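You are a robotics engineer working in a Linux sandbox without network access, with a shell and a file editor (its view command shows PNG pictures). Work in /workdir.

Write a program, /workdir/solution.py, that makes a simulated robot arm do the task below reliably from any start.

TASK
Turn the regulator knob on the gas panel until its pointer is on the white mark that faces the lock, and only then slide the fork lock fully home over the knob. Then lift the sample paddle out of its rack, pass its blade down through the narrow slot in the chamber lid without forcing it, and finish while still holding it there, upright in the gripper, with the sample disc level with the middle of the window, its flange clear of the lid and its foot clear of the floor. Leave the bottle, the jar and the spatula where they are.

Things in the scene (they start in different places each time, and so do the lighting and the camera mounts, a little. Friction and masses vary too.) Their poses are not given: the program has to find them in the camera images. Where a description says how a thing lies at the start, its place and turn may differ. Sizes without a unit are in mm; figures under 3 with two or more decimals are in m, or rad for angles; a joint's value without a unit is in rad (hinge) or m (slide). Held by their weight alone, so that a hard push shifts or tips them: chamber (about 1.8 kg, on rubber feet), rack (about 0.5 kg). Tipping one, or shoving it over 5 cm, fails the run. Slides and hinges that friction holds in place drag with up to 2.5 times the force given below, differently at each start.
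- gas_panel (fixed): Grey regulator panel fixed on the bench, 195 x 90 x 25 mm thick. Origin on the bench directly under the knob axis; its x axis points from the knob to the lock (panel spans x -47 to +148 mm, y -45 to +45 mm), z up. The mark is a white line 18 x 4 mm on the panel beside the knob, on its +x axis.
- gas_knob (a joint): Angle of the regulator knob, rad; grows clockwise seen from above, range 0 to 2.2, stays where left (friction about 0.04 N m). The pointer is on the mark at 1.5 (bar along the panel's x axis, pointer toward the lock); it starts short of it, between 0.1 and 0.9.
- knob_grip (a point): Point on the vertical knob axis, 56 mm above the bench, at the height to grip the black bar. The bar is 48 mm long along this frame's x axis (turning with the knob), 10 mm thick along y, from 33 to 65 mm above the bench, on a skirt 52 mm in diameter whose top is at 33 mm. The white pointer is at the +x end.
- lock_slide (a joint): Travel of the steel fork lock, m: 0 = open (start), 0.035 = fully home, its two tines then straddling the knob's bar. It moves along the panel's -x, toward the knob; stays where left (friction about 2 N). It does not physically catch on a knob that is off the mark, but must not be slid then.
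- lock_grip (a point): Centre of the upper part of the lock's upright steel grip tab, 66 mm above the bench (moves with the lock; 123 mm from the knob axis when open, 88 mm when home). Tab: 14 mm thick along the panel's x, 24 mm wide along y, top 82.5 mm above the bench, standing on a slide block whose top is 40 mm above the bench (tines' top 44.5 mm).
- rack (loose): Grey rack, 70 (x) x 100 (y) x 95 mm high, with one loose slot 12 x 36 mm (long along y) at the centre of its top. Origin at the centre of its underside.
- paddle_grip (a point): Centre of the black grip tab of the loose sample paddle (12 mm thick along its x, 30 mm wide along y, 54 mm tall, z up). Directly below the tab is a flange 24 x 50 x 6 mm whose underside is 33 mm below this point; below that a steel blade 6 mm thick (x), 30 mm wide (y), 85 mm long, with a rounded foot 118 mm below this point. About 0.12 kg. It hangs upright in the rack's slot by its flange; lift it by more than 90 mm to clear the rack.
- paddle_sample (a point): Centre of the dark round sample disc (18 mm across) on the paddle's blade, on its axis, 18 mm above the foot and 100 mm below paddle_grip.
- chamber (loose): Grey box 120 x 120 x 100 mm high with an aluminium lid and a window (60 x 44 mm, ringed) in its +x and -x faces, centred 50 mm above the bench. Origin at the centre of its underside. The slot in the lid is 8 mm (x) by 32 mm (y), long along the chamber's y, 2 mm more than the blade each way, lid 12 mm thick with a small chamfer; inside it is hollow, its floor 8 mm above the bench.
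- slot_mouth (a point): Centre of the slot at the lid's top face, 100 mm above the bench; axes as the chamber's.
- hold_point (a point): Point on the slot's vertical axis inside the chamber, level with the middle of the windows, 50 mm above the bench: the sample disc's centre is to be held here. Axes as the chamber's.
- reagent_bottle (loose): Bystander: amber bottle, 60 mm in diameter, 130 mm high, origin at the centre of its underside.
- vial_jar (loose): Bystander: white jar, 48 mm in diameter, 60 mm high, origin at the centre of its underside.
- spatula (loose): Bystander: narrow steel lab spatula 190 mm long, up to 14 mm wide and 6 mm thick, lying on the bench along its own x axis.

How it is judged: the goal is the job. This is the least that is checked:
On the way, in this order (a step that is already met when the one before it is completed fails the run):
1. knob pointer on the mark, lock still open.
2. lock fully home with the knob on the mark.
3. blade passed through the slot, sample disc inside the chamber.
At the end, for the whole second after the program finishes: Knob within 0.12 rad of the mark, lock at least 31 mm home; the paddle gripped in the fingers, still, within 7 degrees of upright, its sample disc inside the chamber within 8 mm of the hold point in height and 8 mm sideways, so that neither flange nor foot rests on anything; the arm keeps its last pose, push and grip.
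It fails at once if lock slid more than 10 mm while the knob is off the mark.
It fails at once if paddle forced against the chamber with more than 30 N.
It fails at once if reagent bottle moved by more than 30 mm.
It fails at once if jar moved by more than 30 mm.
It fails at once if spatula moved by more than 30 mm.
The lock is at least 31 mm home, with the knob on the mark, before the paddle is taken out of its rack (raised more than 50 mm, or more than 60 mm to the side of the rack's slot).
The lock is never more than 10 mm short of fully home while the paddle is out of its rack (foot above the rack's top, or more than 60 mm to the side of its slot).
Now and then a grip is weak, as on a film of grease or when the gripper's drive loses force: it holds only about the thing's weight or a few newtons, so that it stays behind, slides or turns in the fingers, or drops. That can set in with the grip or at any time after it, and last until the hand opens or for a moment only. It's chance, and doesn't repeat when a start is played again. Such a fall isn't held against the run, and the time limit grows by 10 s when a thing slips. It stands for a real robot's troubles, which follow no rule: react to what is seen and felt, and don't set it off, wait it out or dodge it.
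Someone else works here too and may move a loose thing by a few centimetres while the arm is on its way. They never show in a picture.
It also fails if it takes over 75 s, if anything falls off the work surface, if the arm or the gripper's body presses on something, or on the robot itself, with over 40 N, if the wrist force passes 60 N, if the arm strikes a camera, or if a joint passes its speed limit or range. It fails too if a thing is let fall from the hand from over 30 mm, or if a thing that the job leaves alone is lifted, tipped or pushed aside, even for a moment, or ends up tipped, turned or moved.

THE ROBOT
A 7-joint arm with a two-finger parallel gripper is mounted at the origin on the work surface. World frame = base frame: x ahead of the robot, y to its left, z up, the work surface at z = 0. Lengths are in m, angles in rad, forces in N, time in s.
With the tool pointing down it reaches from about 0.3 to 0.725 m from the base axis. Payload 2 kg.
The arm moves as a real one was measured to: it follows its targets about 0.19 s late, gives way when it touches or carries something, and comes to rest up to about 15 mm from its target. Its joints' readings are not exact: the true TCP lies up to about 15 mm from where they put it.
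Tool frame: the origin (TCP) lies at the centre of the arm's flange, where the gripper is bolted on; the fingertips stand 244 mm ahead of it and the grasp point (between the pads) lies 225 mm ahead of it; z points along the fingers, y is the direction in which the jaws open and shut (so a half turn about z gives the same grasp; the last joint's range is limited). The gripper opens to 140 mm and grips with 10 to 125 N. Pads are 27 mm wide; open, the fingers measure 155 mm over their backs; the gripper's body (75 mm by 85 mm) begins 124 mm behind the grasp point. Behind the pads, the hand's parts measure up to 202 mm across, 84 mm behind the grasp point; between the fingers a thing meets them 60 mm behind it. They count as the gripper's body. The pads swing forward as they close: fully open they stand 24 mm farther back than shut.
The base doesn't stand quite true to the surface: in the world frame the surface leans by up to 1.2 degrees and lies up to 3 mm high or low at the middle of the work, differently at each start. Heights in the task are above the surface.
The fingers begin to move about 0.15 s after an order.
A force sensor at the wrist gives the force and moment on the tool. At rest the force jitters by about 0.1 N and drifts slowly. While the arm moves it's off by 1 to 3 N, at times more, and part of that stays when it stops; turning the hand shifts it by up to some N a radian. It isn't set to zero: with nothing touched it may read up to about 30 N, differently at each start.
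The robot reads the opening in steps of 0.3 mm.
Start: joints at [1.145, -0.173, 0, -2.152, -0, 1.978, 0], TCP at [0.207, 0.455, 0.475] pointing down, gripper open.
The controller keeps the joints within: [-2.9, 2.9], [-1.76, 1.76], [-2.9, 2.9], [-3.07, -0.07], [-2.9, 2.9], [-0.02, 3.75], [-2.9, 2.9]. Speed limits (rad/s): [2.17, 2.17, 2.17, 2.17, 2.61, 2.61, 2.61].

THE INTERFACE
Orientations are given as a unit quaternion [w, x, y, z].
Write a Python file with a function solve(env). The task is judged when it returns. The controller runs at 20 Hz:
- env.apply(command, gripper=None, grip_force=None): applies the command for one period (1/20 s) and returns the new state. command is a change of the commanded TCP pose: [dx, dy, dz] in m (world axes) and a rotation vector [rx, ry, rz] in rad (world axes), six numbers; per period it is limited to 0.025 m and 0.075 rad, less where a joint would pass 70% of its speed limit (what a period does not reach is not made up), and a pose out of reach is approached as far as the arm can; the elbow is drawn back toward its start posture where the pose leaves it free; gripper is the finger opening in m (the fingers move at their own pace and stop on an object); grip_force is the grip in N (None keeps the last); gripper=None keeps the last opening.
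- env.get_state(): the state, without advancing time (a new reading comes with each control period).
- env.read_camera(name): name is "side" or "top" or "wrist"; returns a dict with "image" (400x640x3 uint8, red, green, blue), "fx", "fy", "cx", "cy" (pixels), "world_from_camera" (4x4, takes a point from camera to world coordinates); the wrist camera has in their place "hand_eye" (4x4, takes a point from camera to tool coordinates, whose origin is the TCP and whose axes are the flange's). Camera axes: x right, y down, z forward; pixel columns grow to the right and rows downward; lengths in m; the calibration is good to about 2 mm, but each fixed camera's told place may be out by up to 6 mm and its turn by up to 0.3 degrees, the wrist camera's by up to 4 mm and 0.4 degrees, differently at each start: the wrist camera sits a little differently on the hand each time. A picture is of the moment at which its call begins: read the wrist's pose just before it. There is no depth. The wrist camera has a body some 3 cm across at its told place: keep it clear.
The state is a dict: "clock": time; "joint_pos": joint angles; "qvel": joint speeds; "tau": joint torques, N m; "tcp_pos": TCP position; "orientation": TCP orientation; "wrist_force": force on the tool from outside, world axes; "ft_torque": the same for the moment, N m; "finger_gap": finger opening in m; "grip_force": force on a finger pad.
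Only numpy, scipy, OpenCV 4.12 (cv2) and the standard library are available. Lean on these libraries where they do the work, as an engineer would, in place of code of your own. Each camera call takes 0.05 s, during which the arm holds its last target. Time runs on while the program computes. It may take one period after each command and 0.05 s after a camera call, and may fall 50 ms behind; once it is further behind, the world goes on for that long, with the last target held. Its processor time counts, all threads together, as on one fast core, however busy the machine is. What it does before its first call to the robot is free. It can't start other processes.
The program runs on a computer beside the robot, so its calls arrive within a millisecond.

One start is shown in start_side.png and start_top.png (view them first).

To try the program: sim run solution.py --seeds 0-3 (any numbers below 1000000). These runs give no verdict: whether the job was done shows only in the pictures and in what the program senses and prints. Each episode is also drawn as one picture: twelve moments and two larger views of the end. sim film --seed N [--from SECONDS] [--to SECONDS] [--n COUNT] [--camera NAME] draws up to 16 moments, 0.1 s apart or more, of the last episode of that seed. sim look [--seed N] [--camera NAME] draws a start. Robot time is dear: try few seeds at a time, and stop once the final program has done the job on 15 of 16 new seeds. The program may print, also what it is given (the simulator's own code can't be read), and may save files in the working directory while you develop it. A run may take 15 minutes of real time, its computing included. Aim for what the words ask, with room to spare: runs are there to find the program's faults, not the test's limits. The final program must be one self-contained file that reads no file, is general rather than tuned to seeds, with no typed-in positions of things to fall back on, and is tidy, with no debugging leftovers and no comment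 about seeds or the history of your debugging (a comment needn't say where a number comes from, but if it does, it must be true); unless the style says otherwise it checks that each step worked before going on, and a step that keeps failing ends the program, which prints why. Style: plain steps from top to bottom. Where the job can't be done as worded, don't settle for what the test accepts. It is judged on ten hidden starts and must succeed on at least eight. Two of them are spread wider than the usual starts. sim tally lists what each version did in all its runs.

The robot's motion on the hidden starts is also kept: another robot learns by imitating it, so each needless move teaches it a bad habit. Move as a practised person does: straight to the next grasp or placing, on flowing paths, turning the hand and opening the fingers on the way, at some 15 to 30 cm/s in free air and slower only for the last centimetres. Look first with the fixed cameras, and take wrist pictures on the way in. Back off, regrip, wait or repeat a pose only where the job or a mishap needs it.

View /workdir/start_side.png

View /workdir/start_top.png

```bash
cd /workdir; ls -la; sim --help; sim run --help; sim look --help; sim film --help; nproc; python3 -c "import cv2,scipy,numpy;print(cv2.__version__,scipy.__version__,numpy.__version__)"; pip list 2>/dev/null
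```

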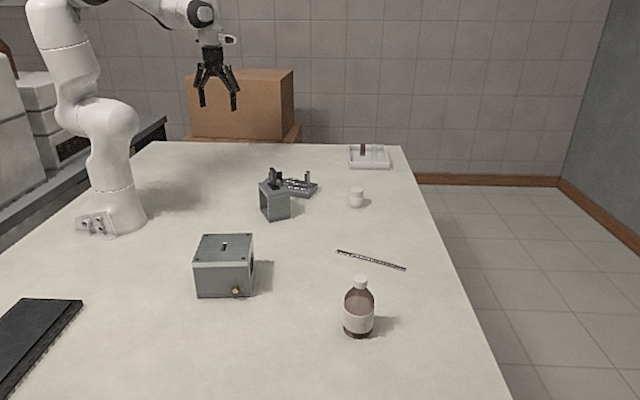

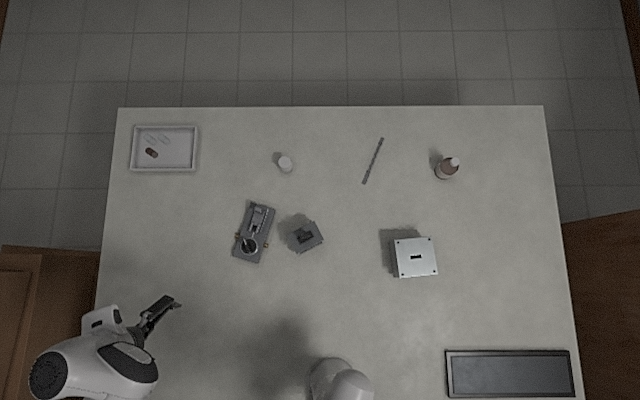

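```text
total 684
drwxr-xr-x  3 agent agent   4096 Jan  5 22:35 .
drwxr-xr-x 23 root  root    4096 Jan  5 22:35 ..
drwxr-xr-x  2 agent agent   4096 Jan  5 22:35 pics
-rw-r--r--  1 agent agent 345622 Jan  1  1970 start_side.png
-rw-r--r--  1 agent agent 337425 Jan  1  1970 start_top.png
usage: sim [-h] {run,look,film,tally} ...

positional arguments:
  {run,look,film,tally}

options:
  -h, --help            show this help message and exit
usage: sim run [-h] [--seeds SEEDS] [--film] program

positional arguments:
  program

options:
  -h, --help     show this help message and exit
  --seeds SEEDS
  --film
usage: sim look [-h] [--seed SEED] [--camera CAMERA]

options:
  -h, --help       show this help message and exit
  --seed SEED
  --camera CAMERA
usage: sim film [-h] [--seed SEED] [--from START] [--to STOP] [--n N]
                [--camera CAMERA]

options:
  -h, --help       show this help message and exit
  --seed SEED
  --from START
  --to STOP
  --n N
  --camera CAMERA
4
4.12.0 1.16.1 2.3.5
```

```bash
cd /workdir; time sim look --seed 0; sim look --seed 1 --camera top; sim look --seed 1 --camera wrist; ls -la pics; sim tally
```

```text
picture: /workdir/pics/look_1.png
picture: /workdir/pics/look_2.png
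picture: /workdir/pics/look_3.png
total 992
drwxr-xr-x 2 agent agent   4096 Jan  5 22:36 .
drwxr-xr-x 3 agent agent   4096 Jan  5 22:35 ..
-rw-r--r-- 1 agent agent 341357 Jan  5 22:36 look_1.png
-rw-r--r-- 1 agent agent 339553 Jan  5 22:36 look_2.png
-rw-r--r-- 1 agent agent 320386 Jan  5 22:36 look_3.png
no runs yet

real	0m1.838s
user	0m0.028s
sys	0m0.000s
```

View /workdir/pics/look_1.png

View /workdir/pics/look_2.png

View /workdir/pics/look_3.png

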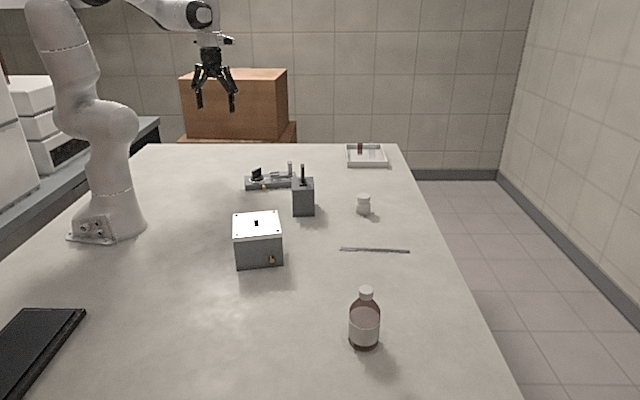

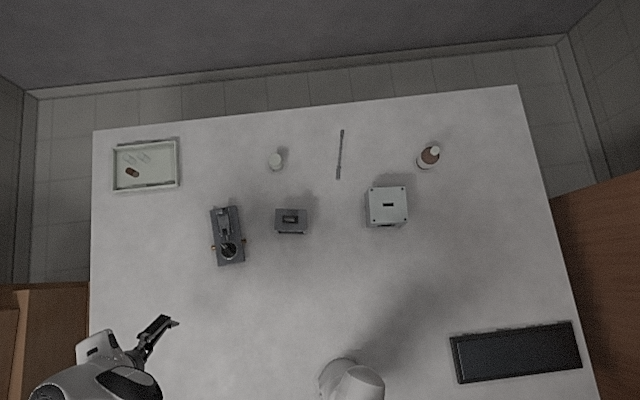

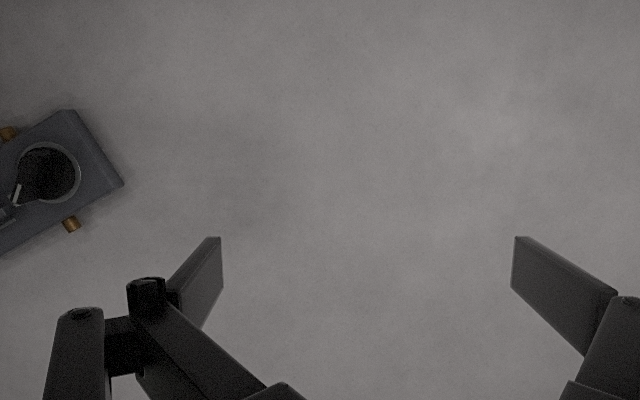

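```bash
cd /workdir; mkdir -p data; cat > probe0.py <<'E'
import numpy as np, pickle, os, time
def solve(env):
    s=env.get_state()
    d={n:env.read_camera(n) for n in ("top","side","wrist")}
    d['state']=s
    tag="%08x"%(int(abs(d['top']['world_from_camera'][0][3])*1e9)%2**32)
    pickle.dump(d,open(f'/workdir/data/s_{tag}.pkl','wb'))
    print(tag)
    np.set_printoptions(precision=4,suppress=True)
    print(s)
    for n in ("top","side","wrist"):
        print({k:v for k,v in d[n].items() if k!='image'})
E
time sim run probe0.py --seeds 0-1; ls data
```

```text
seed 0: ran (1.45 s)
  peaks (forces smoothed over 0.04 s; joint_speed as a share of its limit): {'wrist_N': 0.04, 'joint_speed': 0.0}
  printed:
    143533e9
    {'clock': 0.0, 'joint_pos': array([ 1.145 , -0.1741, -0.0002, -2.1509, -0.    ,  1.9786,  0.    ]), 'qvel': array([-0.0022, -0.0013, -0.0019,  0.0002,  0.0012,  0.0041,  0.    ]), 'tau': array([ -0.1202, -25.4974,  -0.3004,  23.6222,   0.6461,   2.4525,
            -0.0381]), 'tcp_pos': array([0.2066, 0.4554, 0.4758]), 'orientation': array([-0.0005,  0.8406,  0.5416,  0.0007]), 'wrist_force': array([  7.2818,  13.9714, -23.4005]), 'ft_torque': array([ 0.3326, -0.4379, -0.1597]), 'grip_force': 0.0, 'finger_gap': 0.139988}
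    {'fx': 352.883962315479, 'fy': 352.883962315479, 'cx': 318.82248747317385, 'cy': 195.99854031480814, 'world_from_camera': array([[ 0.0225, -0.9786,  0.2048,  0.339 ],
           [-0.9997, -0.0205,  0.012 ,  0.0036],
           [-0.0076, -0.205 , -0.9787,  1.2337],
           [ 0.    ,  0.    ,  0.    ,  1.    ]])}
    {'fx': 397.23589494421685, 'fy': 397.23589494421685, 'cx': 314.914483729126, 'cy': 196.05249214210693, 'world_from_camera': array([[ 0.9996, -0.0015, -0.0277,  0.6104],
           [ 0.0244, -0.4289,  0.903 , -1.0247],
           [-0.0132, -0.9034, -0.4287,  0.5958],
           [ 0.    ,  0.    ,  0.    ,  1.    ]])}
    {'fx': 433.8346728586878, 'fy': 433.8346728586878, 'cx': 321.55315143879585, 'cy': 202.2961384972035, 'hand_eye': array([[-0.0002,  0.9762,  0.2169, -0.0715],
           [-1.    ,  0.    , -0.0009,  0.0245],
           [-0.0008, -0.2169,  0.9762,  0.0193],
           [ 0.    ,  0.    ,  0.    ,  1.    ]])}
seed 1: ran (1.45 s)
  peaks (forces smoothed over 0.04 s; joint_speed as a share of its limit): {'wrist_N': 0.04, 'joint_speed': 0.0}
  printed:
    1557c848
    {'clock': 0.0, 'joint_pos': array([ 1.145 , -0.1741, -0.0002, -2.1509,  0.    ,  1.9786, -0.    ]), 'qvel': array([-0.002 , -0.0006,  0.0024,  0.0021,  0.0009,  0.0019,  0.0013]), 'tau': array([ -0.3954, -24.954 ,  -0.6113,  23.7453,   0.6622,   2.5052,
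            -0.0362]), 'tcp_pos': array([0.2066, 0.4554, 0.4758]), 'orientation': array([-0.0005,  0.8406,  0.5417,  0.0007]), 'wrist_force': array([  2.0739, -13.3365,  -6.0346]), 'ft_torque': array([-0.1451,  0.0462, -0.1675]), 'grip_force': 0.0, 'finger_gap': 0.139988}
    {'fx': 352.883962315479, 'fy': 352.883962315479, 'cx': 318.82248747317385, 'cy': 195.99854031480814, 'world_from_camera': array([[-0.1188, -0.9736,  0.195 ,  0.3581],
           [-0.9929,  0.1162, -0.025 ,  0.0394],
           [ 0.0017, -0.1965, -0.9805,  1.2166],
           [ 0.    ,  0.    ,  0.    ,  1.    ]])}
    {'fx': 397.23589494421685, 'fy': 397.23589494421685, 'cx': 314.914483729126, 'cy': 196.05249214210693, 'world_from_camera': array([[ 0.9981,  0.0027, -0.0619,  0.6366],
           [ 0.0572, -0.4256,  0.9031, -1.0199],
           [-0.0239, -0.9049, -0.425 ,  0.6007],
           [ 0.    ,  0.    ,  0.    ,  1.    ]])}
    {'fx': 433.8346728586878, 'fy': 433.8346728586878, 'cx': 321.55315143879585, 'cy': 202.2961384972035, 'hand_eye': array([[-0.0002,  0.9762,  0.2169, -0.0715],
           [-1.    ,  0.    , -0.0009,  0.0245],
           [-0.0008, -0.2169,  0.9762,  0.0193],
           [ 0.    ,  0.    ,  0.    ,  1.    ]])}
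2 run
s_143533e9.pkl
s_1557c848.pkl

real	0m2.398s
user	0m0.028s
sys	0m0.004s
```

```bash
cd /workdir; sed -i '/print(s)/,$d' probe0.py; sim run probe0.py --seeds 2-23 > p0.log; mv data/s_143533e9.pkl data/start0.pkl; mv data/s_1557c848.pkl data/start1.pkl
python3 - <<'E'
import re,os,pickle,cv2,numpy as np
t=open('p0.log').read()
for s,tag in re.findall(r'seed (\d+):.*?printed:\s+(\w+)',t,re.S): os.rename(f'data/s_{tag}.pkl',f'data/start{s}.pkl')
for k in range(2):
    ims=[cv2.resize(pickle.load(open(f'data/start{s}.pkl','rb'))['top']['image'][110:330,150:490,::-1],None,fx=1.5,fy=1.5,interpolation=cv2.INTER_CUBIC) for s in range(12*k,12*k+12)]
    cv2.imwrite(f'm{k}.png',np.vstack([np.hstack(ims[i*3:i*3+3]) for i in range(4)]))
E
tail -3 p0.log
```

View /workdir/m0.png

View /workdir/m1.png

```text
  printed:
    140b8ec8
22 run
```

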